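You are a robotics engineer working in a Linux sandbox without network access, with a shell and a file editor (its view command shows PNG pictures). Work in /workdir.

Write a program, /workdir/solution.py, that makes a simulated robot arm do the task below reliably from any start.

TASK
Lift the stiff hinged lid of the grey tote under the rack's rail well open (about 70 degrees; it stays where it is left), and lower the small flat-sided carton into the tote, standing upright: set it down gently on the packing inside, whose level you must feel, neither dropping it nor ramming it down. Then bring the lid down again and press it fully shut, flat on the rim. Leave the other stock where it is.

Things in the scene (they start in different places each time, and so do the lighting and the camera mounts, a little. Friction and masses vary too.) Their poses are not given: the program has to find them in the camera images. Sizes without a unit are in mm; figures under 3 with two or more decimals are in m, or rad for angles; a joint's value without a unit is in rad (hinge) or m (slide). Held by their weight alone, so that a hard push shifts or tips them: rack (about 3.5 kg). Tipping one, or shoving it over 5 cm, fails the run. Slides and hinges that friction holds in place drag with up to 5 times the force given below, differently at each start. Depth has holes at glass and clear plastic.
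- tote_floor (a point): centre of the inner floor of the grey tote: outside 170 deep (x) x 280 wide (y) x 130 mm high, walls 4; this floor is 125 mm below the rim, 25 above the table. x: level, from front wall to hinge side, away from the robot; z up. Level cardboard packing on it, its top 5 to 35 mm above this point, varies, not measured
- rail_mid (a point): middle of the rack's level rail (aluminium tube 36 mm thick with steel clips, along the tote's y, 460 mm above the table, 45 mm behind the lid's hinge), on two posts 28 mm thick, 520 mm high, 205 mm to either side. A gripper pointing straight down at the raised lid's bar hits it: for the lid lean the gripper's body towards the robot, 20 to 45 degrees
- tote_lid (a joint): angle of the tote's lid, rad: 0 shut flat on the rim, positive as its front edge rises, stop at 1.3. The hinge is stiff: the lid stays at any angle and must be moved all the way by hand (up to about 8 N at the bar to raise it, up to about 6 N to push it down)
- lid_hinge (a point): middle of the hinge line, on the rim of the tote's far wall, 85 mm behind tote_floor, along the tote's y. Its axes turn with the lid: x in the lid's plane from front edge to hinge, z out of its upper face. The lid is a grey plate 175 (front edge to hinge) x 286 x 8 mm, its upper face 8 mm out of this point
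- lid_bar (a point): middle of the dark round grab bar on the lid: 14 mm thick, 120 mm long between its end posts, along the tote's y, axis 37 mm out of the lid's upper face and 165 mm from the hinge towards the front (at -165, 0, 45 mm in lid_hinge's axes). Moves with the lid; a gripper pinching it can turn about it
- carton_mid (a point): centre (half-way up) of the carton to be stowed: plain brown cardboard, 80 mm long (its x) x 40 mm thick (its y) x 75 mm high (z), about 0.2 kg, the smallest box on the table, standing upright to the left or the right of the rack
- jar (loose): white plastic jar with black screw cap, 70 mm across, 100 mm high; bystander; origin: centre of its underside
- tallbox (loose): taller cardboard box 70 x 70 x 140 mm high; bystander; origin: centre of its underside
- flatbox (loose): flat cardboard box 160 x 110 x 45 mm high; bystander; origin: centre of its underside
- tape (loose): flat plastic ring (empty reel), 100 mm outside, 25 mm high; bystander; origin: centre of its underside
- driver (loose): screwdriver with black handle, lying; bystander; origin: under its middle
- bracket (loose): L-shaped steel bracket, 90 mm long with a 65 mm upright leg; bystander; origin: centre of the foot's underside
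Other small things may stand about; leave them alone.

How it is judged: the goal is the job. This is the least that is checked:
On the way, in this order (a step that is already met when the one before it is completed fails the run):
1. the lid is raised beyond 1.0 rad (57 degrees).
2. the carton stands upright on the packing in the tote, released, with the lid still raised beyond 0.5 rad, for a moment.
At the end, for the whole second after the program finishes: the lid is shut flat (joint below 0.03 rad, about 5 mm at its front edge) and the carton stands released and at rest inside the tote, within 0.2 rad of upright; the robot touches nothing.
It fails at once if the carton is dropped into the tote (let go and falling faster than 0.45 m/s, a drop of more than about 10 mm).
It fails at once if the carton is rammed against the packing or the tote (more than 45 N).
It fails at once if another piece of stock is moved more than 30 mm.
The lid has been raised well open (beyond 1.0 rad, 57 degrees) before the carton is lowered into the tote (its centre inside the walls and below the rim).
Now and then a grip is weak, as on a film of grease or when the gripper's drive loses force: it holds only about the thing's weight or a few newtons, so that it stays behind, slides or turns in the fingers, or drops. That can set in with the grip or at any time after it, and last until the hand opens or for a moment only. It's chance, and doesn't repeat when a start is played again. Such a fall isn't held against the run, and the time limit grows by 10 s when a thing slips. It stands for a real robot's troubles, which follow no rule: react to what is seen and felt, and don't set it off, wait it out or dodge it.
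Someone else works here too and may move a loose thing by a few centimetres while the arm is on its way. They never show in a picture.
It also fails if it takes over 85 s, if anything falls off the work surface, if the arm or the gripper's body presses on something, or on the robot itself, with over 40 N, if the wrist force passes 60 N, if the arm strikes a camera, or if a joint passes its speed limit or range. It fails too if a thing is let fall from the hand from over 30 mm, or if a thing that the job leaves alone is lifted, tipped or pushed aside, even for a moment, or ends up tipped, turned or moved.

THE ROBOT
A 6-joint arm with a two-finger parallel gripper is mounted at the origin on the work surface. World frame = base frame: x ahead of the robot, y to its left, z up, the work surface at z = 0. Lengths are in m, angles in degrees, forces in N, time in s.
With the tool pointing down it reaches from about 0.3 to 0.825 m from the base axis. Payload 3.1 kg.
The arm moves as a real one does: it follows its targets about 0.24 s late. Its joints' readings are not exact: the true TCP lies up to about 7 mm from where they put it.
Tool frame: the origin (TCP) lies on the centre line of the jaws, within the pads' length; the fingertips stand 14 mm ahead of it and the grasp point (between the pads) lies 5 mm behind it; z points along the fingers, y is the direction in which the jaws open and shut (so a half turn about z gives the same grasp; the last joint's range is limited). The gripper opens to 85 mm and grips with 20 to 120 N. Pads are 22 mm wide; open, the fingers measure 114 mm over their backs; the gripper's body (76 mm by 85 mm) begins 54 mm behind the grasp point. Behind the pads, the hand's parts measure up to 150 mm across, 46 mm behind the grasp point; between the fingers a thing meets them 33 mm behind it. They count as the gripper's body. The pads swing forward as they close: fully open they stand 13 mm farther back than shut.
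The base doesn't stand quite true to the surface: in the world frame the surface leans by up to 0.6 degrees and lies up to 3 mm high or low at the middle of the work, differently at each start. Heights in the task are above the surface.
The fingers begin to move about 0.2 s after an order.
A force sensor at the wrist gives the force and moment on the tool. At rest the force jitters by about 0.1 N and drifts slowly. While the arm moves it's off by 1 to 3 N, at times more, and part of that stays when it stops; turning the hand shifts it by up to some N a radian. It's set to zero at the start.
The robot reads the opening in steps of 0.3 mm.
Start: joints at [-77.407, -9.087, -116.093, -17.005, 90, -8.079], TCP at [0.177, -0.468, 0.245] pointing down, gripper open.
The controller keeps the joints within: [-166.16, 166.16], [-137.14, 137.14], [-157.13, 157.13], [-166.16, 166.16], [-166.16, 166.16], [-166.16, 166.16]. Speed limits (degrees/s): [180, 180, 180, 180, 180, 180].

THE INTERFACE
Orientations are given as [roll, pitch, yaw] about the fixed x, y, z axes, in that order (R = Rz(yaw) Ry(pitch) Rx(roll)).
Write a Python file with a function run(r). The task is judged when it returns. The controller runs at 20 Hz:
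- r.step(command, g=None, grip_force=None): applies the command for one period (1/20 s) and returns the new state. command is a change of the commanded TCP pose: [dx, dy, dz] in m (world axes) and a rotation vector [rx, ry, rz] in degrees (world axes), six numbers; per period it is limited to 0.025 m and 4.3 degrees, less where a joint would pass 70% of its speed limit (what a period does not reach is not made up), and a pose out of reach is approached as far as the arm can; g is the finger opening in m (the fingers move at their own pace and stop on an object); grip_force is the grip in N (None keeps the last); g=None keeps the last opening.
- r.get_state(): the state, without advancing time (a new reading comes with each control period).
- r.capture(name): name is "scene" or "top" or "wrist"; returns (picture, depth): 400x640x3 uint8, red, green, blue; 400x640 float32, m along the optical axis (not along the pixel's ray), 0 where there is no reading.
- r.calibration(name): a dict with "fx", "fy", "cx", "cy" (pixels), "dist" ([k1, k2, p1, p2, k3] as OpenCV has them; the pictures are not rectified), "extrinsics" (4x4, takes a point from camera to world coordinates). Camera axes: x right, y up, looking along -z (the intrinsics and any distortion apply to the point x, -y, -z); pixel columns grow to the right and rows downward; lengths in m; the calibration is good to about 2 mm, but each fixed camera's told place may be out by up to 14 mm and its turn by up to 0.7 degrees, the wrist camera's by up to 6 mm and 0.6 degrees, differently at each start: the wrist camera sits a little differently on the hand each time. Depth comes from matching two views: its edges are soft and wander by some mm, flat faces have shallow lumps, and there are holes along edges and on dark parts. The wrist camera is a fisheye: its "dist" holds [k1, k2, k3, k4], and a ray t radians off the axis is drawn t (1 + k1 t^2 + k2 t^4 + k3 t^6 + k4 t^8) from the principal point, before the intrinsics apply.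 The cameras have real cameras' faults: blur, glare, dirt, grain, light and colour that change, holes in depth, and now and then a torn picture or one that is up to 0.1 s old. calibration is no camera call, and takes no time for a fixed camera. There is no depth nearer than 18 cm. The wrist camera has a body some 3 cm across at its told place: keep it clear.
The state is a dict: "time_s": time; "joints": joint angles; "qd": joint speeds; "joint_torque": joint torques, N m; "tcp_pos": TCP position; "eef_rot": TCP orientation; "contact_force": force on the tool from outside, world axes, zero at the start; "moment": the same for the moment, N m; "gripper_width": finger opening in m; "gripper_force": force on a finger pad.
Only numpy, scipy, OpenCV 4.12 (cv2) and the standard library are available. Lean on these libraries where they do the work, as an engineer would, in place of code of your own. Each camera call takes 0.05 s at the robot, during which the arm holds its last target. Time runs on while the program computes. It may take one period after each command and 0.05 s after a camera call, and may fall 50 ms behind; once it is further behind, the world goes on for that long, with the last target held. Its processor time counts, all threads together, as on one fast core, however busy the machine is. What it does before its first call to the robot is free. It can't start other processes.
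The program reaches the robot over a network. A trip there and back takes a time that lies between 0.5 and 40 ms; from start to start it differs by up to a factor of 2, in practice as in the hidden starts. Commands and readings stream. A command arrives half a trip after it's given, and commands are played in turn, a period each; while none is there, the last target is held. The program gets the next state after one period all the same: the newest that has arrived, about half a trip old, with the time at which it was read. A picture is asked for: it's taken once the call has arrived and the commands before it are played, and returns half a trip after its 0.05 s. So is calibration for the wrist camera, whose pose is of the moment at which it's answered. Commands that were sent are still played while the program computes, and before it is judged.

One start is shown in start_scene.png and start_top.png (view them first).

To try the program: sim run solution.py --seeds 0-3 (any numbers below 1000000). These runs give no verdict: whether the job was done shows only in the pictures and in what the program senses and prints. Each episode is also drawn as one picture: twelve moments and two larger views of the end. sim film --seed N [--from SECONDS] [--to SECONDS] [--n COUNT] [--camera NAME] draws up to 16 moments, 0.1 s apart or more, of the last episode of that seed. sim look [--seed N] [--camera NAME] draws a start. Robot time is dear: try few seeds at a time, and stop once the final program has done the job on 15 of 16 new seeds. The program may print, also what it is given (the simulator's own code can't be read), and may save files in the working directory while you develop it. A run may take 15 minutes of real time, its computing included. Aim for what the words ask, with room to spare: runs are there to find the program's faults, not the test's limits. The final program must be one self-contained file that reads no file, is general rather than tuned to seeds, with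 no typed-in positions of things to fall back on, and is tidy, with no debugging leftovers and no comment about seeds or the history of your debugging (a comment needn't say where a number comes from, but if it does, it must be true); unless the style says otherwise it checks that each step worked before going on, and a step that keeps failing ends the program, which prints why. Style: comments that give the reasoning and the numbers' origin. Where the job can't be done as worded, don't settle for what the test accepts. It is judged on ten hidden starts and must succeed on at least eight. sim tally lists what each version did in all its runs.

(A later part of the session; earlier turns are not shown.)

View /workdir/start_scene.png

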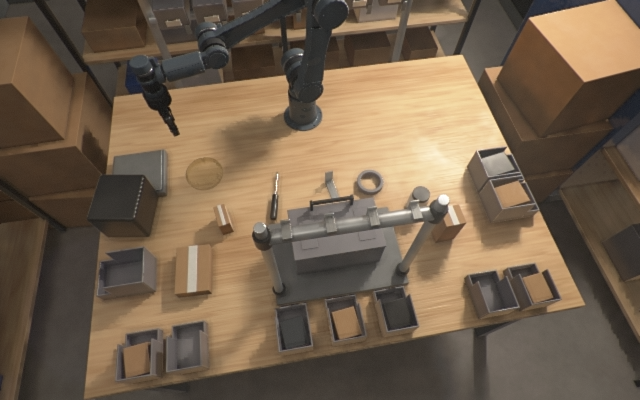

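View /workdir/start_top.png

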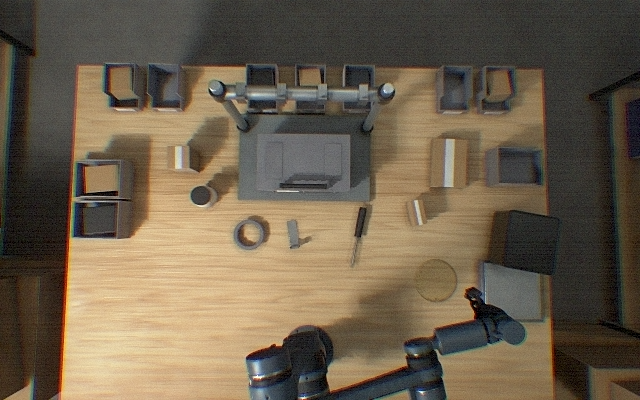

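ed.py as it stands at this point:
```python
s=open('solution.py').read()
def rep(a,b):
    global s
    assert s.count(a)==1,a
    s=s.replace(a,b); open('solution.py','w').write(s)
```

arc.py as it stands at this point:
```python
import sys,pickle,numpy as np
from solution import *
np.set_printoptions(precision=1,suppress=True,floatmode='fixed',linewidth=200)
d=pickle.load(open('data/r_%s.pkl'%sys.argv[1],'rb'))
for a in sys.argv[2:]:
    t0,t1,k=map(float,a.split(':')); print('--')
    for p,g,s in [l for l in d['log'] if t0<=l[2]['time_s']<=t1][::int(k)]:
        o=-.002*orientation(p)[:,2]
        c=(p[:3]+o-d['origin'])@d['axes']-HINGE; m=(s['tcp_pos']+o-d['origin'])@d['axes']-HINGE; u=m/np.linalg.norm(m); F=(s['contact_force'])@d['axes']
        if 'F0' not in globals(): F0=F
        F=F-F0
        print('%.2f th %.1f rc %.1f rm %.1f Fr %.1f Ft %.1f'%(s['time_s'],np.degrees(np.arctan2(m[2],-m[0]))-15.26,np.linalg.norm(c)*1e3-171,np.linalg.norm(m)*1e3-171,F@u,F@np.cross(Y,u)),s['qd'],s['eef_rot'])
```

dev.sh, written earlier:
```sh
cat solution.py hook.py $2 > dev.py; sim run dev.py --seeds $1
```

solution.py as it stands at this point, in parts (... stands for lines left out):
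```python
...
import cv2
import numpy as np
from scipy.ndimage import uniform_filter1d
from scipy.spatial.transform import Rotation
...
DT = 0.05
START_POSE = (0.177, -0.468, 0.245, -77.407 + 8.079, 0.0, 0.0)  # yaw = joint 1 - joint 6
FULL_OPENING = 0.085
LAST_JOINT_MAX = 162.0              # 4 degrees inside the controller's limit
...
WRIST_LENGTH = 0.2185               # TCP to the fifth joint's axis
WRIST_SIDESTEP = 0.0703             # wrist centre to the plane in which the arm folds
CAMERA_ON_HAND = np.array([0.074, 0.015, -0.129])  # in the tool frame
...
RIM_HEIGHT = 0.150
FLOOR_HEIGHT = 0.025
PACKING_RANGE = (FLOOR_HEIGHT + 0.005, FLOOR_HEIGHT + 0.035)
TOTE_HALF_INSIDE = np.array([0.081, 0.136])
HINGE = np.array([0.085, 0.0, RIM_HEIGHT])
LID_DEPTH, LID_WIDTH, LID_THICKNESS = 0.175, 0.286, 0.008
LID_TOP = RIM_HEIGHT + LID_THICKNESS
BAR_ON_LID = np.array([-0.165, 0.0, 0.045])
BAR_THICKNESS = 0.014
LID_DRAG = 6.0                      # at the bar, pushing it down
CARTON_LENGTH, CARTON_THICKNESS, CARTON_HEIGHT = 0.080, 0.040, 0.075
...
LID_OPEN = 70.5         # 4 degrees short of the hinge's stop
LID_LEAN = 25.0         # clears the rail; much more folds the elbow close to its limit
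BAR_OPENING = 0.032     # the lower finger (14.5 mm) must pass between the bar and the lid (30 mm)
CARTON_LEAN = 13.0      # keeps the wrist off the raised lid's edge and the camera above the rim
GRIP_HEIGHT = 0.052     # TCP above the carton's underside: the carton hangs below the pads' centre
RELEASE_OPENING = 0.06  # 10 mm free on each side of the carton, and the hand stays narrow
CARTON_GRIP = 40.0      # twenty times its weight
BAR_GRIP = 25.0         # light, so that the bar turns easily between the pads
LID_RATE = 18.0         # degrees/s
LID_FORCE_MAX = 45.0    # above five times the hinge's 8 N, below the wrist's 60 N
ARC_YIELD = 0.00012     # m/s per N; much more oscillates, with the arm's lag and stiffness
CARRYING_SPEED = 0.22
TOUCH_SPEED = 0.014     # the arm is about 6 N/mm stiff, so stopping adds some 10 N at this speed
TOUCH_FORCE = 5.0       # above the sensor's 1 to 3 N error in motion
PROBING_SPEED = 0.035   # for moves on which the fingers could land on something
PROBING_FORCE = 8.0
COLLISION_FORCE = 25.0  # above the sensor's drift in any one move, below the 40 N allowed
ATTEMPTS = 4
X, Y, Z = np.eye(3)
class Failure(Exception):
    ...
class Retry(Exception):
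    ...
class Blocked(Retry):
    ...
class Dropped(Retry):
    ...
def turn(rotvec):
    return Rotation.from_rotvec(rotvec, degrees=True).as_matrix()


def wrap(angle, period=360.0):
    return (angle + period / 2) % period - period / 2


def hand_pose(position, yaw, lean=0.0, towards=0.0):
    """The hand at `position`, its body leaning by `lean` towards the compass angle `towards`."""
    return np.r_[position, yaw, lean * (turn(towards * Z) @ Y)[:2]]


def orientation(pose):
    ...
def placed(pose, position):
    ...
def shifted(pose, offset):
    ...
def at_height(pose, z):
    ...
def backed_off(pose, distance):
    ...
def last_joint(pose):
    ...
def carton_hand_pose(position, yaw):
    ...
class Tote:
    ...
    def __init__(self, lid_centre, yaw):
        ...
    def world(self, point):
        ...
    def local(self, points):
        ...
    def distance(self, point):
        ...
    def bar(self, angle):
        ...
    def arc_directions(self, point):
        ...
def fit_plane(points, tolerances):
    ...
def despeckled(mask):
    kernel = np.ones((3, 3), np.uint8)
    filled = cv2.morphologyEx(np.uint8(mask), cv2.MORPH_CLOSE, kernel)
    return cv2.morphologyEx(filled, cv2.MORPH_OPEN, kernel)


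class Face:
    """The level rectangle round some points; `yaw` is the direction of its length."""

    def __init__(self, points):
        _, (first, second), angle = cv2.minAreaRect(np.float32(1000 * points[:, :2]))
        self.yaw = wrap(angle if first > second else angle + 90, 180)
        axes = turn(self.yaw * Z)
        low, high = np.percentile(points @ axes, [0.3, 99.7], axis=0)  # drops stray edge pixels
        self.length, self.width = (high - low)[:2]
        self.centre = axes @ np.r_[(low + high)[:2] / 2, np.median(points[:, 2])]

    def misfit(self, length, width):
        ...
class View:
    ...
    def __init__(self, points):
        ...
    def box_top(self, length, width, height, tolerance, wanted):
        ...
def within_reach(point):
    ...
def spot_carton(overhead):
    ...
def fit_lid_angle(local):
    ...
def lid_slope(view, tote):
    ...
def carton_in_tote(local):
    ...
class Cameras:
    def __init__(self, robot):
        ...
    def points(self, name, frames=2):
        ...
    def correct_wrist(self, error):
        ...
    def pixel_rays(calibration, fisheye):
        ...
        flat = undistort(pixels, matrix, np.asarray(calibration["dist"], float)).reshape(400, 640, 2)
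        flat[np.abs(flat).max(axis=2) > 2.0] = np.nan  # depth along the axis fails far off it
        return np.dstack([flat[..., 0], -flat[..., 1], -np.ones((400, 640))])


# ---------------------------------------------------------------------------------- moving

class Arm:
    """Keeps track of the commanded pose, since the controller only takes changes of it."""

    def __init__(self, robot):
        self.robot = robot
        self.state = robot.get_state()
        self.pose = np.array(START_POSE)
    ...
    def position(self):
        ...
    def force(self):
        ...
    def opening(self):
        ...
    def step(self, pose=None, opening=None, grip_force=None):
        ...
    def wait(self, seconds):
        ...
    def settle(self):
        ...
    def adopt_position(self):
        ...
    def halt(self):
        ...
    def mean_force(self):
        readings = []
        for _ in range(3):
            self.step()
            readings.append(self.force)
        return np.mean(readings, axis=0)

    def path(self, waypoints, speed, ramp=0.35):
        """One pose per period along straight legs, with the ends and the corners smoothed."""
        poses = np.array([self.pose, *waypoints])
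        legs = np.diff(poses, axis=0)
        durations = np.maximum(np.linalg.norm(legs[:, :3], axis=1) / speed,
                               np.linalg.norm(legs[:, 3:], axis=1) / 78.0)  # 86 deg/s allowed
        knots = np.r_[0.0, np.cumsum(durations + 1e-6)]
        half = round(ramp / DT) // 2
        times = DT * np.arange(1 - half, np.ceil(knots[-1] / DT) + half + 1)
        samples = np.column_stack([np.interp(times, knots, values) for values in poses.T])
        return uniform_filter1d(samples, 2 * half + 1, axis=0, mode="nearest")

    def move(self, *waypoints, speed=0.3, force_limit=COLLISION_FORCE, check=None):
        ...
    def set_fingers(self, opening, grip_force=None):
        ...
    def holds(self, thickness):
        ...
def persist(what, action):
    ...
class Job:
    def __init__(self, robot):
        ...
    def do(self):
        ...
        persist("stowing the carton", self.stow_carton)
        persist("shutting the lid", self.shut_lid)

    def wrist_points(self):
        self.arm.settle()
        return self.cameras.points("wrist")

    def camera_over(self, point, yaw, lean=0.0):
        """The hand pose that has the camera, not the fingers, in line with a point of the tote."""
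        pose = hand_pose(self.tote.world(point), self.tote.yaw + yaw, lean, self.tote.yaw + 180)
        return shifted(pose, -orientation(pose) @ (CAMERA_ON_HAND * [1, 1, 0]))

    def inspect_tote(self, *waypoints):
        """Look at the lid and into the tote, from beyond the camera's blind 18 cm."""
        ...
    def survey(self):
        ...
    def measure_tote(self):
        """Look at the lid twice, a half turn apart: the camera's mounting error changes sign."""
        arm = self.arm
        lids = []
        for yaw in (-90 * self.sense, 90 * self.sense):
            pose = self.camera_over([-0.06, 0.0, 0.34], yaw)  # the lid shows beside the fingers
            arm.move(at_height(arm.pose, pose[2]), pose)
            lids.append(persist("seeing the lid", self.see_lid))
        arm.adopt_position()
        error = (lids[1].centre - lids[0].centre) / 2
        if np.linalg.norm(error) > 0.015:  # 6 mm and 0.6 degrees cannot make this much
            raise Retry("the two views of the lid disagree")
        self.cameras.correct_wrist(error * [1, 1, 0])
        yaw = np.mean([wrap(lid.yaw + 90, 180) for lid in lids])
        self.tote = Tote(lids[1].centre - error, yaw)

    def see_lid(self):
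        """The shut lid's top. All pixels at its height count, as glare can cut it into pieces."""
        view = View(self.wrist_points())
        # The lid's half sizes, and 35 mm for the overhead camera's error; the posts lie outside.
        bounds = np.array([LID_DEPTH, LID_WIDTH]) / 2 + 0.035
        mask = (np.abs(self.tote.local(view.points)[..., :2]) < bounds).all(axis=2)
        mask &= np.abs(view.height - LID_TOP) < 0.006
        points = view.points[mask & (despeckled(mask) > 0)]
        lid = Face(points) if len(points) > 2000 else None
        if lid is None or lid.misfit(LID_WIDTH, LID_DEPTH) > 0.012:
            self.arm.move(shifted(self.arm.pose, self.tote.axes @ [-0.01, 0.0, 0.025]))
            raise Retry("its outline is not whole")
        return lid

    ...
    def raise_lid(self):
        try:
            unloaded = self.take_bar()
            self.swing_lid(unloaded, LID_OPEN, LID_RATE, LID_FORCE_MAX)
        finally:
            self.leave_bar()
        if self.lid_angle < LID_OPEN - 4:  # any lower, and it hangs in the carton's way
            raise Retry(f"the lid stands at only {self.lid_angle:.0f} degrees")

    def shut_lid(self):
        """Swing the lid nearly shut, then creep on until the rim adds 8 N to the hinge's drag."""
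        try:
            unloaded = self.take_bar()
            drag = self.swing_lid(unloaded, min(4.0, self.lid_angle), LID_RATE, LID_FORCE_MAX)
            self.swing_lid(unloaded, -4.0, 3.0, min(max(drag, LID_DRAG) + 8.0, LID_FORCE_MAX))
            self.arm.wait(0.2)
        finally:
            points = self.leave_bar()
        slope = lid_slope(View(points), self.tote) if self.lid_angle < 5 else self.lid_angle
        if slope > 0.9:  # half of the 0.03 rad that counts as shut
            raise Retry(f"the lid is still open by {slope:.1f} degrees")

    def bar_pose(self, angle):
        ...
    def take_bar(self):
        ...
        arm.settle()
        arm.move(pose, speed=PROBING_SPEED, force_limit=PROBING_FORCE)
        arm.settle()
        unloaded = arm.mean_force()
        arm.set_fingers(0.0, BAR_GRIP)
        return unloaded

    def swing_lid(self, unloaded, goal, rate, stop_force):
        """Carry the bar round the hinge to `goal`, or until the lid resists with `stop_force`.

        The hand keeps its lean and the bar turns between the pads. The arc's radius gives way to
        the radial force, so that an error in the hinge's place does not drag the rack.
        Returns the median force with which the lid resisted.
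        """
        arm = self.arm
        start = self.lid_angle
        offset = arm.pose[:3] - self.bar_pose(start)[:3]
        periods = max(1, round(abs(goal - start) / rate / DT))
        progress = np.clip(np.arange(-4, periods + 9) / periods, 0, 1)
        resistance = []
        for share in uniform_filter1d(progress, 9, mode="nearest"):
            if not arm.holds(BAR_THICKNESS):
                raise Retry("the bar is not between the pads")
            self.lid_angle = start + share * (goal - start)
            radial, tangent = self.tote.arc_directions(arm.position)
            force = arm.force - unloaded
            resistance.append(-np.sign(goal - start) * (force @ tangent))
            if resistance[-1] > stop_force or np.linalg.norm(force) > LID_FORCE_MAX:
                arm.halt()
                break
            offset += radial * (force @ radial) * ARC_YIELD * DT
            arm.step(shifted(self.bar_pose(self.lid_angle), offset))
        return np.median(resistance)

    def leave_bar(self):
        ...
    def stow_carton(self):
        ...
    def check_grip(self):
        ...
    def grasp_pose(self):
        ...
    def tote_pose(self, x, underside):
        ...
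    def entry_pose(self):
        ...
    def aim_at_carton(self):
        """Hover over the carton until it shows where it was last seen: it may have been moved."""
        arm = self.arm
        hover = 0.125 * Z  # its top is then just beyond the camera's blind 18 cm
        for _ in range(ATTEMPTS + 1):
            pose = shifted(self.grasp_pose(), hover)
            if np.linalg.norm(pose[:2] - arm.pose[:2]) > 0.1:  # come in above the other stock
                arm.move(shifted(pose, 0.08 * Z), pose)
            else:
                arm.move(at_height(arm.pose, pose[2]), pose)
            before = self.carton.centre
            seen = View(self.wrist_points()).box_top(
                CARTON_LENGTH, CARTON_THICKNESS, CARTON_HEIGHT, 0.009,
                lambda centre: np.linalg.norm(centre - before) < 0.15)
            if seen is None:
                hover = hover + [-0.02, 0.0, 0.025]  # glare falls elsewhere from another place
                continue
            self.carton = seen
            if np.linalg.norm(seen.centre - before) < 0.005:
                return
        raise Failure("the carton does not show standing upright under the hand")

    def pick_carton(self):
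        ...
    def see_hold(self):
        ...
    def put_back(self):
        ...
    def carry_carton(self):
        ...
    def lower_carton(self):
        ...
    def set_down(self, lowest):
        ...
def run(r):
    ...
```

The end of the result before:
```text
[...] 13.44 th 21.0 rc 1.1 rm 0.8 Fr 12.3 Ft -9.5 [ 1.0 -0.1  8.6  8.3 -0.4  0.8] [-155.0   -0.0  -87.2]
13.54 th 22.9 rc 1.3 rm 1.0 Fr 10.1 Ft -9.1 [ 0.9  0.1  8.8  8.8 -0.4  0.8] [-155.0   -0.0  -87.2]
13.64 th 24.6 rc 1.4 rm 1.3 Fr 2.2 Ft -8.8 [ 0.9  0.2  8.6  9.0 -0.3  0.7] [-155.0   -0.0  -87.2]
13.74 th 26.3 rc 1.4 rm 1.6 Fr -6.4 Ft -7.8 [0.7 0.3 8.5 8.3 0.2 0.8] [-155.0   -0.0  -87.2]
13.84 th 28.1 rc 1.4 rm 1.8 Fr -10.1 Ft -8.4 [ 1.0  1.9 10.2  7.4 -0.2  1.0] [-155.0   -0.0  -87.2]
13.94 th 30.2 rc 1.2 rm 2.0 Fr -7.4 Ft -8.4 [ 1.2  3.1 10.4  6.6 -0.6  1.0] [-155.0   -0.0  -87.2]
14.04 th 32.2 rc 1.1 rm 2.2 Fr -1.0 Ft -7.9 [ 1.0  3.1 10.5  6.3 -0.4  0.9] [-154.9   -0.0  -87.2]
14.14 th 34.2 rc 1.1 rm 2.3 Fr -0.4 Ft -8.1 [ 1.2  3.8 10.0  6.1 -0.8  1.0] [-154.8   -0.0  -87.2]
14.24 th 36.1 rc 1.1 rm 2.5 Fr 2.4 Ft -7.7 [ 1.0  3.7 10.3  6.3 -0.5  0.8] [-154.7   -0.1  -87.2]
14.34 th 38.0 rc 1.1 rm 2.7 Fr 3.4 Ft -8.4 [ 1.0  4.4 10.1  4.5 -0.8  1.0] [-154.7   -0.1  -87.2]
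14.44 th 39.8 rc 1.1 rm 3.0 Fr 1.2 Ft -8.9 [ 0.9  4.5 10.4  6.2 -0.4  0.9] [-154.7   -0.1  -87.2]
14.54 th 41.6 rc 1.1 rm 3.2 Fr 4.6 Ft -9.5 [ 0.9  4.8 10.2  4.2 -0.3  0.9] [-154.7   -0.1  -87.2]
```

```bash
cd /workdir; python3 - <<'E'
from ed import rep
rep('''        periods = max(1, round(abs(goal - start) / rate / DT))
        progress = np.clip(np.arange(-4, periods + 9) / periods, 0, 1)
        resistance = []
        for share in uniform_filter1d(progress, 9, mode="nearest"):
''','''        angles = np.array([start, np.median([start, LID_LOW, goal]), goal, goal])
        rates = np.where(angles[1:] + angles[:-1] < 2 * LID_LOW, low_rate, LID_RATE)
        durations = np.abs(np.diff(angles)) / rates + [0.0, 0.0, 0.2]  # the arm catches up at last
        resistance = []
        for angle in smoothed(angles[:, None], durations)[:, 0]:
''')
rep("self.lid_angle = start + share * (goal - start)","self.lid_angle = angle")
rep("goal, rate, stop_force","goal, low_rate, stop_force")
rep('''            offset += radial * (force @ radial) * ARC_YIELD * DT
            arm.step(shifted(self.bar_pose(self.lid_angle), offset))
''','''            pull = radial * (force @ radial)
            offset += pull * ARC_YIELD * DT
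            arm.step(shifted(self.bar_pose(angle), offset + pull * ARC_SPRING))
''')
rep("LID_OPEN, LID_RATE,","LID_OPEN, LID_LOW_RATE,")
rep("self.lid_angle), LID_RATE,","self.lid_angle), LID_LOW_RATE,")
rep('''        Returns the median force''','''        `low_rate` is the pace below LID_LOW. Returns the median force''')
rep('''LID_RATE = 18.0         # degrees/s
''','''LID_RATE = 22.0         # degrees/s
LID_LOW = 30.0          # below this the shoulder reverses, and the hand strays from the arc
LID_LOW_RATE = 11.0     # slow there, to give the arc time to yield
''')
rep("ARC_YIELD = 0.00012     # m/s per N; much more oscillates, with the arm's lag and stiffness\n","""ARC_YIELD = 0.0003      # m/s per N: at some 6 N/mm it relaxes in 0.5 s, twice the arm's lag
ARC_SPRING = 0.00005    # m per N: stiffer than the arm itself, so that the loop stays stable
""")
import ed
a=ed.s.index("        knots = np.r_[0.0"); b=ed.s.index("    def move(")
rep(ed.s[a:b],"        return smoothed(poses, durations)\n\n")
rep('''speed, ramp=0.35):
        """One pose per period along straight legs, with the ends and the corners smoothed."""
''','speed):\n')
rep("class Arm:",'''def smoothed(waypoints, durations):
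    """One row per period along straight legs, the ends and corners rounded off over 0.35 s."""
    knots = np.r_[0.0, np.cumsum(durations + 1e-6)]
    times = DT * np.arange(-2, np.ceil(knots[-1] / DT) + 4)
    samples = np.column_stack([np.interp(times, knots, values) for values in waypoints.T])
    return uniform_filter1d(samples, 7, axis=0, mode="nearest")


class Arm:''')
# outline bias
rep('''    """The level rectangle round some points; `yaw` is the direction of its length."""

    def __init__(self, points):''','''    """The level rectangle round some pixels' points; `yaw` is the direction of its length."""

    def __init__(self, points):''')
rep('''        self.length, self.width = (high - low)[:2]
''','''        size = (high - low)[:2]
        pixel = np.sqrt(size.prod() / len(points))
        self.length, self.width = size + 2 * pixel  # depth loses about a pixel along each edge
''')
rep("CARTON_HEIGHT, 0.009,","CARTON_HEIGHT, 0.012,")
rep('''            pose = self.camera_over([-0.06, 0.0, 0.34], yaw)  # the lid shows beside the fingers
''','''            # From here the whole lid shows beside the fingers.
            pose = self.camera_over([-0.06, -0.015 * np.sign(yaw), 0.35], yaw)
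''')
rep("LID_DEPTH) > 0.012","LID_DEPTH) > 0.014")
E
sh dev.sh 4-7; python3 arc.py 0.41248 11.3:16:3
```

```text
seed 4: ran (58.43 s, 0.09 s of it while the program computed)
  peaks (forces smoothed over 0.04 s; joint_speed as a share of its limit): {'wrist_N': 19.06, 'joint_speed': 0.48}
  printed:
    [0.2] box [  0.5751  -0.0031   0.1512   0.279    0.171  -84.8729]
    [0.2] box [  0.4815   0.3729   0.0671   0.0776   0.0401 -11.9638]
    [3.9] lid [  0.5858  -0.0081   0.1532   0.2839   0.1748 -83.6766]
    [7.4] lid [  0.5774  -0.0055   0.1528   0.2838   0.1684 -84.0369]
    [19.7] fit_lid_angle 71.75
    [22.8] box [  0.4861   0.3726   0.07     0.0835   0.0419 -11.7172]
    [23.8] box [  0.4866   0.372    0.0698   0.0843   0.0416 -11.5981]
    [28.9] HOLD 0 1260 0.0016557661301832907
    [32.3] HOLD 0 1191 0.0019992018513205617
    [43.3] fit_lid_angle 71.75
    [43.3] INTOTE 0.036104598010885794 0.07598270954123476 1003 [-0.0095 -0.0003  0.1112]
    [57.0] fit_lid_angle 0.75
    [57.0] lid_slope 0.015081393016214055
    [57.0] Done: the carton is in the tote and the lid is shut.
    key 0.41248 tote [ 0.5841 -0.0065 -0.005 ] 6.1 mount [-0.0041  0.0016  0.0005] qmax [ 78.  31. 142.  73. 102. 160.]
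    do@0.0 measure_tote@0.2 raise_lid@7.6 swing_lid@11.8 leave_bar@16.9 stow_carton@19.7 pick_carton@19.7 carry_carton@28.9 lower_carton@32.3 set_down@34.1 shut_lid@43.3 swing_lid@47.5 swing_lid@52.3 leave_bar@54.3
    [('swing_lid', 19.6), ('set_down', 14.4), ('swing_lid', 16.6), ('swing_lid', 16.9)]
seed 5: ran (57.22 s, 0.08 s of it while the program computed)
  peaks (forces smoothed over 0.04 s; joint_speed as a share of its limit): {'wrist_N': 16.31, 'joint_speed': 0.48}
  printed:
    [0.2] box [ 0.5885 -0.0562  0.1503  0.2765  0.1749 84.1604]
    [0.2] box [ 0.4523 -0.3547  0.0605  0.0768  0.0424 -3.101 ]
    [3.7] lid [ 0.5885 -0.0461  0.151   0.2841  0.1686 84.9969]
    [7.2] lid [ 0.5904 -0.0566  0.1512  0.2849  0.1737 84.5619]
    [19.5] fit_lid_angle 70.5
    [22.4] box [ 0.4636 -0.3495  0.0653  0.0844  0.0416 -0.2289]
    [23.5] box [ 0.4629 -0.3496  0.0652  0.0828  0.041  -1.1634]
    [28.6] HOLD 0 1315 0.0007626837872106995
    [31.8] HOLD 0 1182 0.001929228857538573
    [41.8] fit_lid_angle 70.5
    [41.8] INTOTE 0.05071229707124937 0.07605221566371383 1013 [-0.0136 -0.0017  0.1259]
    [55.8] fit_lid_angle 0.0
    [55.8] lid_slope 0.21381600758574548
    [55.8] Done: the carton is in the tote and the lid is shut.
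    key 0.41482 tote [ 0.5919 -0.0516 -0.0069] -5.2 mount [-0.0015  0.0049  0.0015] qmax [ 77.  28. 141.  76. 100. 161.]
    do@0.0 measure_tote@0.2 raise_lid@7.5 swing_lid@11.7 leave_bar@16.8 stow_carton@19.5 pick_carton@19.5 carry_carton@28.6 lower_carton@31.8 set_down@33.5 shut_lid@41.8 swing_lid@45.9 swing_lid@50.7 leave_bar@53.0
    [('swing_lid', 18.0), ('set_down', 16.5), ('swing_lid', 18.9), ('swing_lid', 14.3)]
seed 6: ran (57.36 s, 0.07 s of it while the program computed)
  peaks (forces smoothed over 0.04 s; joint_speed as a share of its limit): {'wrist_N': 17.36, 'joint_speed': 0.48}
  printed:
    [0.2] box [ 0.5919 -0.0235  0.1689  0.2769  0.1699 88.177 ]
    [0.2] box [  0.4961   0.3617   0.0789   0.0774   0.0453 -11.8715]
    [3.9] lid [ 0.5975 -0.016   0.1625  0.2837  0.1741 88.5588]
    [7.4] lid [ 0.5897 -0.0153  0.1622  0.2832  0.163  88.4328]
    [19.8] fit_lid_angle 73.0
    [22.8] box [ 0.4949  0.3743  0.08    0.0814  0.0417 -9.1733]
    [23.8] box [ 0.4957  0.3733  0.0798  0.0836  0.0412 -9.4959]
    [28.8] HOLD 0 1231 0.0027609342975723067
    [32.3] HOLD 0 1126 0.002720872641983403
    [41.9] fit_lid_angle 73.0
    [41.9] INTOTE 0.05570625412062628 0.07600721064818232 1057 [-0.0129 -0.0017  0.1309]
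    [56.0] fit_lid_angle 0.5
    [56.0] lid_slope 0.09855289450140176
    [56.0] Done: the carton is in the tote and the lid is shut.
    key 0.44960 tote [ 0.5961 -0.0157  0.0044] -1.5 mount [-0.0039  0.0002  0.0001] qmax [ 78.  31. 140.  73.  98. 160.]
    do@0.0 measure_tote@0.2 raise_lid@7.6 swing_lid@11.9 leave_bar@17.0 stow_carton@19.8 pick_carton@19.8 carry_carton@28.8 lower_carton@32.3 set_down@34.0 shut_lid@41.9 swing_lid@46.1 swing_lid@51.0 leave_bar@53.3
    [('swing_lid', 19.9), ('set_down', 14.9), ('swing_lid', 14.7), ('swing_lid', 16.3)]
seed 7: ran (59.96 s, 0.07 s of it while the program computed)
  peaks (forces smoothed over 0.04 s; joint_speed as a share of its limit): {'wrist_N': 18.12, 'joint_speed': 0.48}
  printed:
    [0.2] box [  0.5737  -0.0124   0.1587   0.2778   0.1727 -81.3497]
    [0.2] box [ 0.4813 -0.3435  0.0681  0.083   0.0414  1.5265]
    [3.9] lid [  0.5628  -0.0084   0.158    0.2833   0.1695 -81.3351]
    [7.5] lid [  0.5724  -0.0058   0.1583   0.2836   0.174  -81.2259]
    [19.7] fit_lid_angle 70.25
    [22.6] box [ 0.473  -0.3357  0.0717  0.0843  0.0427 11.6849]
    [24.0] box [ 0.4727 -0.3354  0.0714  0.0836  0.0416 13.3011]
    [29.0] HOLD 0 1344 -0.0008758457116683702
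    [32.3] HOLD 0 1288 -0.0010801831444101628
    [44.1] fit_lid_angle 70.25
    [44.1] INTOTE 0.030516340185775176 0.07591545333940242 906 [-0.0146 -0.0012  0.1056]
    [58.6] fit_lid_angle 0.0
    [58.6] lid_slope 0.15456267228280385
    [58.6] Done: the carton is in the tote and the lid is shut.
    key 0.38803 tote [ 0.5701 -0.0067  0.0001] 8.7 mount [-0.0049 -0.0005 -0.0002] qmax [ 77.  28. 144.  72. 101. 162.]
    do@0.0 measure_tote@0.2 raise_lid@7.7 swing_lid@12.0 leave_bar@17.1 stow_carton@19.7 pick_carton@19.7 carry_carton@29.0 lower_carton@32.3 set_down@34.0 shut_lid@44.1 swing_lid@48.2 swing_lid@52.9 leave_bar@55.8
    [('swing_lid', 18.2), ('set_down', 7.5), ('swing_lid', 15.7), ('swing_lid', 18.4)]
seed 4 drawn, picture: /workdir/pics/film_13_4.png
seed 5 drawn, picture: /workdir/pics/film_13_5.png
seed 6 drawn, picture: /workdir/pics/film_13_6.png
seed 7 drawn, picture: /workdir/pics/film_13_7.png
4 run
--
11.34 th -0.3 rc 0.0 rm 0.2 Fr 0.0 Ft 0.0 [ 0.0  0.2  0.1 -0.1  0.1  0.1] [155.0  -0.0  96.1]
11.49 th -0.3 rc 0.0 rm 0.1 Fr -0.2 Ft 0.1 [ 0.1  0.0 -0.0 -0.1  0.1 -0.1] [155.0  -0.0  96.1]
11.64 th 0.5 rc 0.0 rm -0.9 Fr -16.7 Ft 3.1 [-2.8 -1.5  3.7 -2.4 18.0 -0.4] [154.6  -0.3  96.2]
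11.79 th 1.1 rc 0.0 rm -1.4 Fr -9.7 Ft 5.6 [-0.1  0.1  0.0 -0.2  0.0  0.0] [154.4  -0.3  96.2]
11.94 th 1.1 rc -0.6 rm -1.4 Fr -10.4 Ft 5.0 [ 0.1 -0.0  0.1 -0.0 -0.0  0.0] [154.4  -0.3  96.2]
12.09 th 1.1 rc -1.1 rm -1.4 Fr -7.3 Ft 3.6 [ 0.2 -0.1  0.1  0.4 -0.1  0.0] [154.4  -0.3  96.2]
12.24 th 1.1 rc -1.2 rm -1.5 Fr 4.4 Ft 3.9 [ 0.7 -0.5  1.4  3.7 -1.5  0.1] [154.5  -0.2  96.2]
12.39 th 1.1 rc 0.1 rm -1.5 Fr 9.3 Ft 2.5 [ 0.6 -2.4  1.8  7.5 -1.3  0.3] [154.9  -0.1  96.2]
12.54 th 1.2 rc -0.2 rm -1.2 Fr -16.4 Ft -8.2 [ 0.2 -4.3  2.5  8.0 -0.1  0.0] [155.5  -0.2  96.2]
12.69 th 2.5 rc -1.7 rm -1.2 Fr -9.6 Ft -8.2 [ 0.9 -2.9  3.0  7.4 -1.7  0.7] [155.6  -0.2  96.1]
12.84 th 3.8 rc -1.4 rm -1.3 Fr 9.9 Ft -9.2 [ 0.7 -4.2  4.1  6.7 -1.1  0.5] [155.7  -0.1  96.1]
12.99 th 5.5 rc -0.2 rm -1.2 Fr 14.4 Ft -9.3 [ 0.3 -3.8  3.7  7.0 -0.8  0.4] [155.7  -0.1  96.1]
13.14 th 7.4 rc 0.4 rm -1.0 Fr 7.0 Ft -9.6 [ 0.5 -3.7  3.9  7.1  0.2  0.4] [155.6  -0.1  96.1]
13.29 th 9.2 rc 0.3 rm -0.7 Fr 2.8 Ft -9.2 [ 0.4 -2.6  4.3  6.9 -0.1  0.6] [155.6  -0.1  96.1]
13.44 th 10.8 rc 0.6 rm -0.6 Fr 8.3 Ft -8.6 [ 0.9 -2.2  4.4  6.2 -0.7  0.6] [155.6  -0.1  96.1]
13.59 th 12.5 rc 1.2 rm -0.4 Fr 11.5 Ft -9.7 [ 0.6 -1.8  4.8  6.3 -0.5  0.5] [155.5  -0.1  96.1]
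13.74 th 14.3 rc 1.9 rm -0.2 Fr 8.7 Ft -9.6 [ 0.6 -1.8  4.6  6.4 -0.2  0.6] [155.5  -0.1  96.1]
13.89 th 15.9 rc 2.0 rm 0.0 Fr 5.2 Ft -9.2 [ 0.7 -1.1  4.9  6.0 -0.3  0.7] [155.5  -0.1  96.1]
14.04 th 17.6 rc 2.2 rm 0.2 Fr 8.5 Ft -8.9 [ 0.7 -0.8  5.0  5.2 -0.4  0.5] [155.5  -0.0  96.1]
14.19 th 19.4 rc 2.7 rm 0.5 Fr 8.5 Ft -9.0 [ 0.9 -0.4  5.2  5.5 -0.3  0.6] [155.4  -0.0  96.1]
14.34 th 21.1 rc 3.0 rm 0.7 Fr 8.4 Ft -9.9 [ 0.8 -0.0  5.2  5.4  0.1  0.6] [155.4  -0.0  96.1]
14.49 th 22.8 rc 3.5 rm 1.0 Fr 7.6 Ft -8.7 [ 0.6 -0.2  5.3  5.2 -0.1  0.9] [155.4  -0.0  96.1]
14.64 th 24.4 rc 3.6 rm 1.3 Fr 1.6 Ft -8.6 [ 0.7  0.5  5.5  5.0 -0.6  0.7] [155.4  -0.0  96.1]
14.79 th 26.0 rc 3.3 rm 1.7 Fr -12.5 Ft -8.3 [0.6 0.5 6.6 5.8 0.0 0.7] [155.4  -0.0  96.1]
14.94 th 28.5 rc 2.2 rm 2.1 Fr -13.9 Ft -8.8 [ 1.7  2.9  8.8  4.9 -1.2  1.2] [155.3  -0.0  96.1]
15.09 th 32.0 rc 1.8 rm 2.6 Fr -3.0 Ft -9.5 [ 1.6  4.2 11.9  5.7 -0.3  1.6] [154.9   0.0  96.1]
15.24 th 35.6 rc 1.9 rm 3.1 Fr 5.1 Ft -9.4 [ 1.8  4.9 11.4  5.2 -0.6  2.3] [154.7   0.1  96.1]
15.39 th 39.0 rc 2.4 rm 3.6 Fr 3.5 Ft -7.6 [ 1.8  5.0 12.3  7.0 -0.8  1.6] [154.6   0.1  96.1]
15.54 th 42.2 rc 2.4 rm 4.2 Fr 2.8 Ft -9.0 [ 1.9  6.0 12.3  6.2 -1.0  1.9] [154.6   0.1  96.1]
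15.69 th 45.5 rc 2.4 rm 4.7 Fr 6.7 Ft -10.1 [ 1.8  6.9 12.3  4.0 -0.5  1.6] [154.5   0.1  96.1]
15.84 th 48.8 rc 2.7 rm 5.3 Fr 3.4 Ft -8.9 [ 1.8  7.3 13.0  5.7 -1.0  1.8] [154.5   0.1  96.1]
15.99 th 52.0 rc 2.7 rm 5.8 Fr 3.0 Ft -9.0 [ 1.8  8.3 12.5  4.3 -0.8  1.6] [154.5   0.1  96.1]
```

```bash
cd /workdir; python3 - <<'E'
from ed import rep
rep('''            # From here the whole lid shows beside the fingers.
            pose = self.camera_over([-0.06, -0.015 * np.sign(yaw), 0.35], yaw)
''','''            # From here the whole lid lies in the depth's field and clear of the fingers' shadow.
            pose = self.camera_over([-0.045, -0.015 * np.sign(yaw), 0.35], yaw, 10.0)
''')
rep("yaw, lean=0.0):\n        \"\"\"The hand pose that has","yaw, lean):\n        \"\"\"The hand pose that has")
rep("error * [1, 1, 0]","error")
rep("lean=0.0, towards=0.0","lean, towards")
E
cat > inj.py <<'E'

_PLAN={'0.42717':('carry_carton',0.0,1,.042),'0.41227':('carry_carton',0.9,6,.06),'0.41395':('swing_lid',3.4,-8,.03),'0.41354':('lower_carton',0.6,6,.06)}
_st=_P.step
def _step(s,c,g=None,grip_force=None):
    n,dt,k,w=_PLAN['%.5f'%s.cal['top']['extrinsics'][0][3]]
    t=[m[1] for m in s.marks if m[0]==n]; i=getattr(s,'i',0)
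    if t and s.r.get_state()['time_s']>=t[0]+dt and i<=abs(k):
        if g is not None: s.i=99
        else:
            g=w if i<abs(k) else 0.; s.i=i+1
            if i==0: print('INJECT')
    return _st(s,c,g,grip_force)
_P.step=_step
E
sh dev.sh 0-3 inj.py
```

```text
seed 0: ran (56.96 s, 0.07 s of it while the program computed)
  peaks (forces smoothed over 0.04 s; joint_speed as a share of its limit): {'wrist_N': 17.86, 'joint_speed': 0.48}
  printed:
    [0.2] box [ 0.6106  0.0274  0.1673  0.279   0.1723 89.3399]
    [0.2] box [  0.5014   0.3666   0.084    0.0777   0.0443 -23.5042]
    [4.1] lid [ 0.6037  0.0305  0.1611  0.2828  0.1738 88.6715]
    [7.6] lid [ 0.6004  0.025   0.1605  0.2825  0.1741 88.9494]
    [19.9] fit_lid_angle 71.5
    [22.8] box [  0.4902   0.3678   0.0793   0.0832   0.0413 -17.221 ]
    [23.9] box [  0.4907   0.3675   0.079    0.0851   0.0414 -17.1426]
    [28.9] HOLD 0 1297 0.0007796266749469788
    [28.9] INJECT
    [32.2] HOLD 119 926 0.008532382354381939
    [41.2] fit_lid_angle 71.25
    [41.2] INTOTE 0.040293736173818026 0.07589692819314946 942 [-0.0159  0.001   0.1152]
    [55.6] fit_lid_angle 0.0
    [55.6] lid_slope 0.16501100082204045
    [55.6] Done: the carton is in the tote and the lid is shut.
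    key 0.42717 tote [0.6046 0.0277 0.0028] -1.2 mount [-0.0016 -0.0026 -0.0008] qmax [ 77.  30. 139.  75.  96. 161.]
    do@0.0 measure_tote@0.2 raise_lid@7.8 swing_lid@12.1 leave_bar@17.2 stow_carton@19.9 pick_carton@19.9 carry_carton@28.9 lower_carton@32.2 set_down@33.9 shut_lid@41.2 swing_lid@45.5 swing_lid@50.2 leave_bar@52.9
    [('swing_lid', 19.6), ('set_down', 12.6), ('swing_lid', 10.7), ('swing_lid', 16.4)]
seed 1: ran (35.64 s, 0.07 s of it while the program computed)
  peaks (forces smoothed over 0.04 s; joint_speed as a share of its limit): {'wrist_N': 18.8, 'joint_speed': 0.48}
  printed:
    [0.2] box [  0.5821   0.0164   0.1546   0.2798   0.1765 -88.4454]
    [0.2] box [ 0.4513 -0.338   0.0662  0.0811  0.0418 19.491 ]
    [3.8] lid [  0.5899  -0.0041   0.1531   0.2854   0.176  -86.6925]
    [7.3] lid [  0.603   -0.0001   0.1554   0.2859   0.1754 -86.7468]
    [19.6] fit_lid_angle 71.25
    [22.6] box [ 0.4674 -0.356   0.0729  0.0867  0.0422 19.1988]
    [23.8] box [ 0.4665 -0.3564  0.0727  0.0836  0.0416 20.0751]
    [28.9] HOLD 0 1310 9.494248916056686e-05
    [29.8] INJECT
    [30.5] the carton has slipped from the fingers
    [33.2] fit_lid_angle 71.0
    [33.2] stowing the carton: it is not in the tote
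    [33.4] box None
    [33.4] looking for the carton: no upright carton shows within reach
    [33.7] box None
    [33.7] looking for the carton: no upright carton shows within reach
    [34.0] box None
    [34.0] looking for the carton: no upright carton shows within reach
    [34.2] box None
    [34.2] looking for the carton: no upright carton shows within reach
    [34.2] Stopped: looking for the carton failed 4 times.
    key 0.41227 tote [ 0.599  -0.0019 -0.0037] 3.3 mount [-0.0067 -0.0018 -0.0005] qmax [ 78.  26. 140.  74. 102. 138.]
    do@0.0 measure_tote@0.2 raise_lid@7.6 swing_lid@11.9 leave_bar@17.0 stow_carton@19.6 pick_carton@19.6 carry_carton@28.9 stow_carton@33.2
    [('swing_lid', 19.3)]
seed 2: ran (64.8 s, 0.09 s of it while the program computed)
  peaks (forces smoothed over 0.04 s; joint_speed as a share of its limit): {'wrist_N': 17.4, 'joint_speed': 0.48}; upsets: ['carton was moved 19 mm at 28.7 s']
  printed:
    [0.2] box [  0.5849  -0.0072   0.1754   0.2749   0.1701 -81.3742]
    [0.2] box [ 0.4709 -0.3674  0.0853  0.0717  0.0453  3.8768]
    [3.9] lid [  0.5745  -0.0106   0.1557   0.2822   0.1737 -81.3992]
    [7.5] lid [  0.5733  -0.0032   0.1556   0.2827   0.173  -81.2608]
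    [15.5] INJECT
    [18.1] fit_lid_angle 46.0
    [18.1] raising the lid: the bar is not between the pads
    [26.4] fit_lid_angle 68.75
    [29.4] box [ 0.4764 -0.3792  0.0687  0.0824  0.0424  5.9178]
    [30.5] box [ 0.4781 -0.3791  0.0686  0.085   0.0415  5.7346]
    [35.6] HOLD 0 1305 -0.0001945352750960319
    [39.0] HOLD 0 1265 -0.0010229936365650297
    [49.1] fit_lid_angle 68.5
    [49.1] INTOTE 0.05204954044998917 0.07581427462186835 1002 [-0.0155 -0.0015  0.127 ]
    [63.4] fit_lid_angle 0.0
    [63.4] lid_slope 0.3259302443934049
    [63.4] Done: the carton is in the tote and the lid is shut.
    key 0.41395 tote [ 0.5764 -0.0065 -0.0023] 8.7 mount [ 0.0001 -0.0036 -0.0011] qmax [ 77.  30. 143.  72. 102. 162.]
    do@0.0 measure_tote@0.2 raise_lid@7.7 swing_lid@12.1 leave_bar@15.8 raise_lid@18.1 swing_lid@22.1 leave_bar@23.7 stow_carton@26.4 pick_carton@26.4 carry_carton@35.6 lower_carton@39.0 set_down@40.7 shut_lid@49.1 swing_lid@53.3 swing_lid@57.9 leave_bar@60.6
    [('swing_lid', 18.3), ('swing_lid', 18.3), ('set_down', 15.0), ('swing_lid', 15.9), ('swing_lid', 17.7)]
seed 3: ran (37.8 s, 0.08 s of it while the program computed)
  peaks (forces smoothed over 0.04 s; joint_speed as a share of its limit): {'wrist_N': 17.6, 'joint_speed': 0.48}; upsets: ['carton was moved 25 mm at 21.3 s']
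  printed:
    [0.2] box [  0.5744  -0.0532   0.166    0.2813   0.1692 -84.1467]
    [0.2] box [  0.4695  -0.376    0.0808   0.0771   0.0407 -19.0206]
    [3.9] lid [  0.5714  -0.0397   0.1556   0.2826   0.1745 -83.4685]
    [7.5] lid [  0.5768  -0.0404   0.1569   0.2834   0.1739 -83.5122]
    [19.7] fit_lid_angle 70.0
    [22.8] box [  0.4588  -0.3365   0.0704   0.0844   0.0426 -16.18  ]
    [24.0] box [  0.458   -0.3363   0.0706   0.0824   0.0412 -17.4585]
    [29.1] HOLD 0 1368 -0.0009490424932407371
    [32.2] HOLD 0 1276 -0.0008458943118710635
    [32.8] INJECT
    [33.6] the carton has slipped from the fingers
    [36.4] fit_lid_angle 70.0
    [36.4] INTOTE 0.03961051154119882 0.03995567831181429 1263 [-0.0239 -0.0622  0.0789]
    [36.4] Stopped: the carton has fallen over in the tote.
    key 0.41354 tote [ 0.5766 -0.0398 -0.0018] 6.5 mount [-0.0027  0.0006  0.0003] qmax [ 77.  27. 142.  75. 100. 161.]
    do@0.0 measure_tote@0.2 raise_lid@7.7 swing_lid@11.9 leave_bar@17.1 stow_carton@19.7 pick_carton@19.7 carry_carton@29.1 lower_carton@32.2
    [('swing_lid', 18.0)]
seed 0 drawn, picture: /workdir/pics/film_17_0.png
seed 1 drawn, picture: /workdir/pics/film_17_1.png
seed 2 drawn, picture: /workdir/pics/film_17_2.png
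seed 3 drawn, picture: /workdir/pics/film_17_3.png
4 run
```

View /workdir/pics/film_17_1.png

```bash
cd /workdir; sh dev.sh 8-15 | grep -v -E "\] (box|lid) \[|drawn|do@"
```

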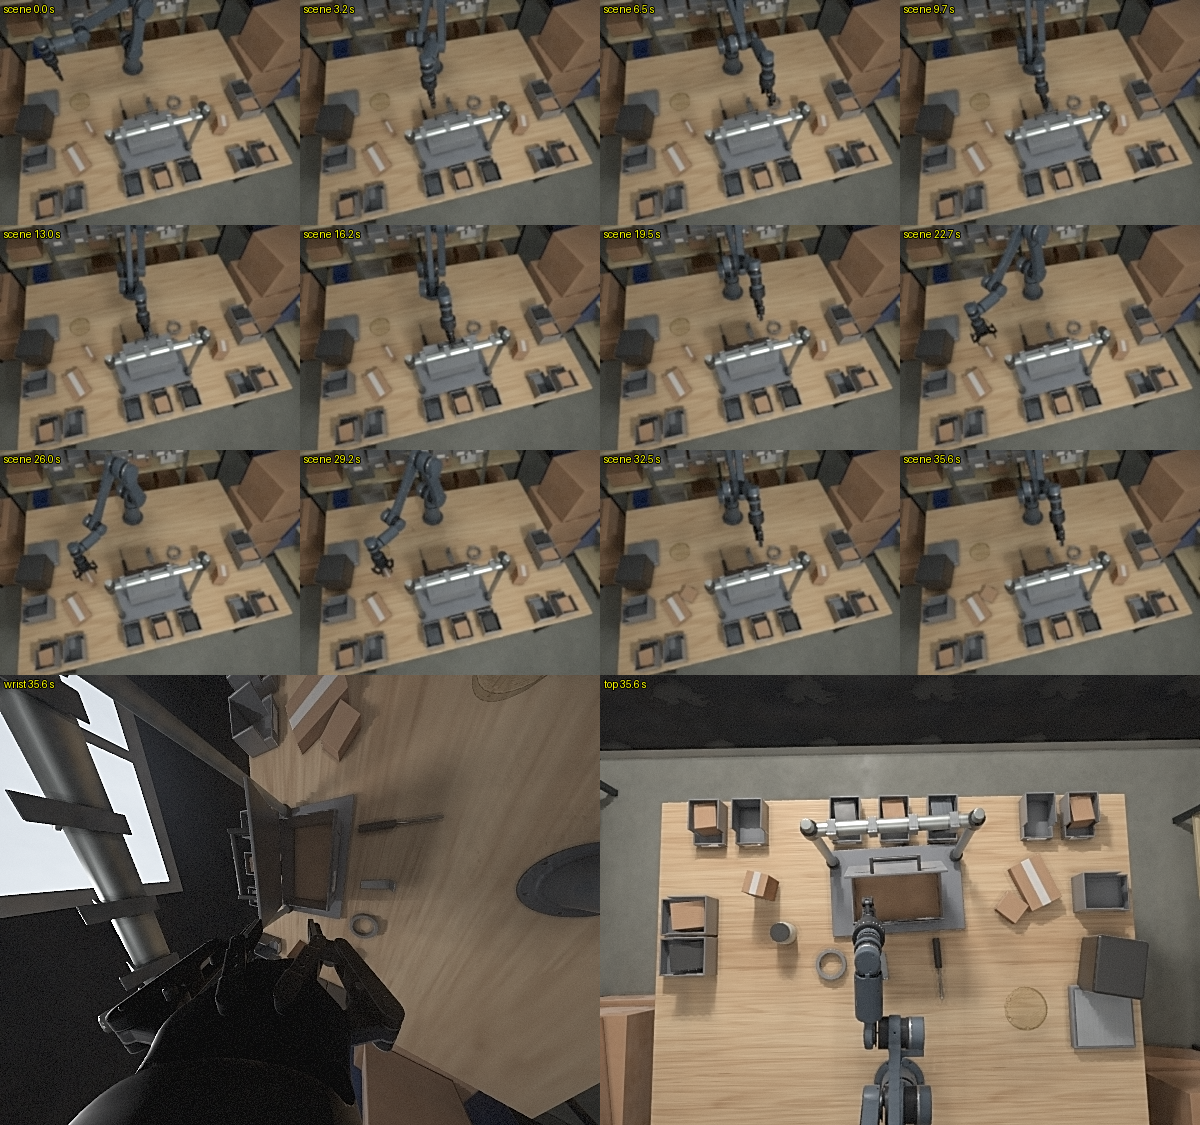

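```text
seed 8: ran (59.09 s, 0.11 s of it while the program computed)
  peaks (forces smoothed over 0.04 s; joint_speed as a share of its limit): {'wrist_N': 16.29, 'joint_speed': 0.48}; upsets: ['carton was moved 16 mm at 22.2 s']
  printed:
    [20.1] fit_lid_angle 70.75
    [29.2] HOLD 0 1267 0.0012282771145040797
    [32.3] HOLD 0 1234 0.000822352944965507
    [43.3] fit_lid_angle 70.75
    [43.3] INTOTE 0.038710246207899715 0.07553570410083969 954 [-0.0123  0.0004  0.1133]
    [57.7] fit_lid_angle 0.0
    [57.7] lid_slope 0.15892545044549042
    [57.7] Done: the carton is in the tote and the lid is shut.
    key 0.43965 tote [ 0.586   0.061  -0.0004] 5.2 mount [-0.0022 -0.001  -0.0004] qmax [ 77.  33. 142.  75.  98. 160.]
    [('swing_lid', 16.5), ('set_down', 13.7), ('swing_lid', 13.8), ('swing_lid', 16.4)]
seed 9: ran (59.82 s, 0.09 s of it while the program computed)
  peaks (forces smoothed over 0.04 s; joint_speed as a share of its limit): {'wrist_N': 17.94, 'joint_speed': 0.48}; upsets: ['carton was moved 22 mm at 22.5 s']
  printed:
    [20.2] fit_lid_angle 71.25
    [29.4] HOLD 0 1110 0.0063352468505450885
    [32.8] HOLD 0 1037 0.0068255960842611915
    [44.0] fit_lid_angle 71.25
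    [44.0] INTOTE 0.032447033641690486 0.07594914584302195 948 [-0.0156  0.0017  0.1075]
    [58.4] fit_lid_angle 0.0
    [58.4] lid_slope 0.17348447866352593
    [58.4] Done: the carton is in the tote and the lid is shut.
    key 0.43022 tote [ 0.5966  0.0117 -0.0012] 4.3 mount [0.0012 0.002  0.0005] qmax [ 78.  30. 140.  75. 100. 161.]
    [('swing_lid', 18.6), ('set_down', 16.8), ('swing_lid', 16.0), ('swing_lid', 17.5)]
seed 10: ran (56.96 s, 0.07 s of it while the program computed)
  peaks (forces smoothed over 0.04 s; joint_speed as a share of its limit): {'wrist_N': 17.32, 'joint_speed': 0.48}
  printed:
    [19.6] fit_lid_angle 71.5
    [27.6] HOLD 0 1283 0.0007445645006070242
    [31.0] HOLD 0 1274 7.924044851306822e-05
    [41.5] fit_lid_angle 71.5
    [41.5] INTOTE 0.04471996217112295 0.0761831075335488 1025 [-0.0117  0.0005  0.1199]
    [55.6] fit_lid_angle 0.25
    [55.6] lid_slope 0.07968222644751222
    [55.6] Done: the carton is in the tote and the lid is shut.
    key 0.45242 tote [ 0.5837 -0.0115 -0.0041] 6.3 mount [-0.0066 -0.0025 -0.0008] qmax [ 77.  31. 142.  73. 103. 160.]
    [('swing_lid', 20.0), ('set_down', 14.2), ('swing_lid', 14.4), ('swing_lid', 17.0)]
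seed 11: ran (59.32 s, 0.06 s of it while the program computed)
  peaks (forces smoothed over 0.04 s; joint_speed as a share of its limit): {'wrist_N': 15.86, 'joint_speed': 0.49}
  printed:
    [19.9] fit_lid_angle 71.25
    [28.9] HOLD 0 1387 -0.0015577101100532897
    [32.1] HOLD 0 1270 -0.0027355168825839715
    [43.8] fit_lid_angle 71.0
    [43.8] INTOTE 0.029125532918843483 0.07552118165468662 913 [-0.0086  0.0013  0.1037]
    [57.9] fit_lid_angle 0.0
    [57.9] lid_slope 0.12429470885748352
    [57.9] Done: the carton is in the tote and the lid is shut.
    key 0.39979 tote [ 0.5759  0.0481 -0.0068] 4.7 mount [ 0.0016 -0.0041 -0.001 ] qmax [ 77.  35. 144.  76.  99. 160.]
    [('swing_lid', 14.0), ('set_down', 15.5), ('swing_lid', 17.4), ('swing_lid', 15.6)]
seed 12: ran (58.25 s, 0.12 s of it while the program computed)
  peaks (forces smoothed over 0.04 s; joint_speed as a share of its limit): {'wrist_N': 16.72, 'joint_speed': 0.75}
  printed:
    [19.9] fit_lid_angle 71.5
    [29.3] HOLD 0 1275 0.001808205426463358
    [32.9] HOLD 0 1181 0.0022495530452621287
    [42.3] fit_lid_angle 71.5
    [42.3] INTOTE 0.05587949803468269 0.0759755267889876 1090 [-0.0129  0.0002  0.1311]
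    [56.8] fit_lid_angle 0.0
    [56.8] lid_slope 0.08292080266430511
    [56.8] Done: the carton is in the tote and the lid is shut.
    key 0.40712 tote [ 0.5871 -0.0085  0.0019] 0.8 mount [-0.0027  0.0025  0.0007] qmax [ 77.  31. 142.  74. 100. 161.]
    [('swing_lid', 16.9), ('set_down', 12.1), ('swing_lid', 16.6), ('swing_lid', 16.4)]
seed 13: ran (59.88 s, 0.1 s of it while the program computed)
  peaks (forces smoothed over 0.04 s; joint_speed as a share of its limit): {'wrist_N': 18.04, 'joint_speed': 0.48}; upsets: ['carton was moved 32 mm at 21.9 s']
  printed:
    [19.9] fit_lid_angle 71.0
    [29.4] HOLD 0 1268 0.001385293533612858
    [32.9] HOLD 0 1230 0.0017893708551800572
    [44.1] fit_lid_angle 71.0
    [44.1] INTOTE 0.03287913754567942 0.0759785023732927 1003 [-0.0117 -0.      0.1079]
    [58.5] fit_lid_angle 0.0
    [58.5] lid_slope 0.1292742256400351
    [58.5] Done: the carton is in the tote and the lid is shut.
    key 0.44824 tote [ 0.5867 -0.0485  0.0006] 3.4 mount [0.0024 0.002  0.0004] qmax [ 77.  27. 141.  72. 103. 160.]
    [('swing_lid', 19.5), ('set_down', 14.8), ('swing_lid', 15.9), ('swing_lid', 18.2)]
seed 14: ran (59.36 s, 0.07 s of it while the program computed)
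  peaks (forces smoothed over 0.04 s; joint_speed as a share of its limit): {'wrist_N': 17.38, 'joint_speed': 0.49}
  printed:
    [20.1] fit_lid_angle 71.25
    [29.2] HOLD 0 1342 -0.0011751447848560997
    [32.3] HOLD 0 1291 -0.0018406192421963688
    [43.6] fit_lid_angle 71.25
    [43.6] INTOTE 0.030760347754979017 0.07646052738787819 952 [-0.012  -0.      0.1064]
    [58.0] fit_lid_angle 0.0
    [58.0] lid_slope 0.09191747116790122
    [58.0] Done: the carton is in the tote and the lid is shut.
    key 0.42601 tote [ 0.5756  0.0598 -0.0035] 1.7 mount [-0.001  -0.0013 -0.0006] qmax [ 77.  35. 143.  76.  96. 160.]
    [('swing_lid', 19.8), ('set_down', 12.8), ('swing_lid', 14.0), ('swing_lid', 16.4)]
seed 15: ran (58.32 s, 0.13 s of it while the program computed)
  peaks (forces smoothed over 0.04 s; joint_speed as a share of its limit): {'wrist_N': 18.07, 'joint_speed': 0.48}
  printed:
    [19.5] fit_lid_angle 70.75
    [28.7] HOLD 0 1296 0.0006034856261508195
    [32.0] HOLD 0 1247 0.0004896411701401163
    [42.4] fit_lid_angle 70.75
    [42.4] INTOTE 0.04826628605619827 0.07614974219207915 958 [-0.0133 -0.0008  0.1238]
    [56.9] fit_lid_angle 0.0
    [56.9] lid_slope 0.21077260781207097
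    [56.9] Done: the carton is in the tote and the lid is shut.
    key 0.41248 tote [ 0.588  -0.0242 -0.0026] 5.6 mount [-0.0079 -0.0002  0.    ] qmax [ 77.  32. 142.  74.  99. 161.]
    [('swing_lid', 18.2), ('set_down', 14.5), ('swing_lid', 13.6), ('swing_lid', 18.5)]
8 run
```

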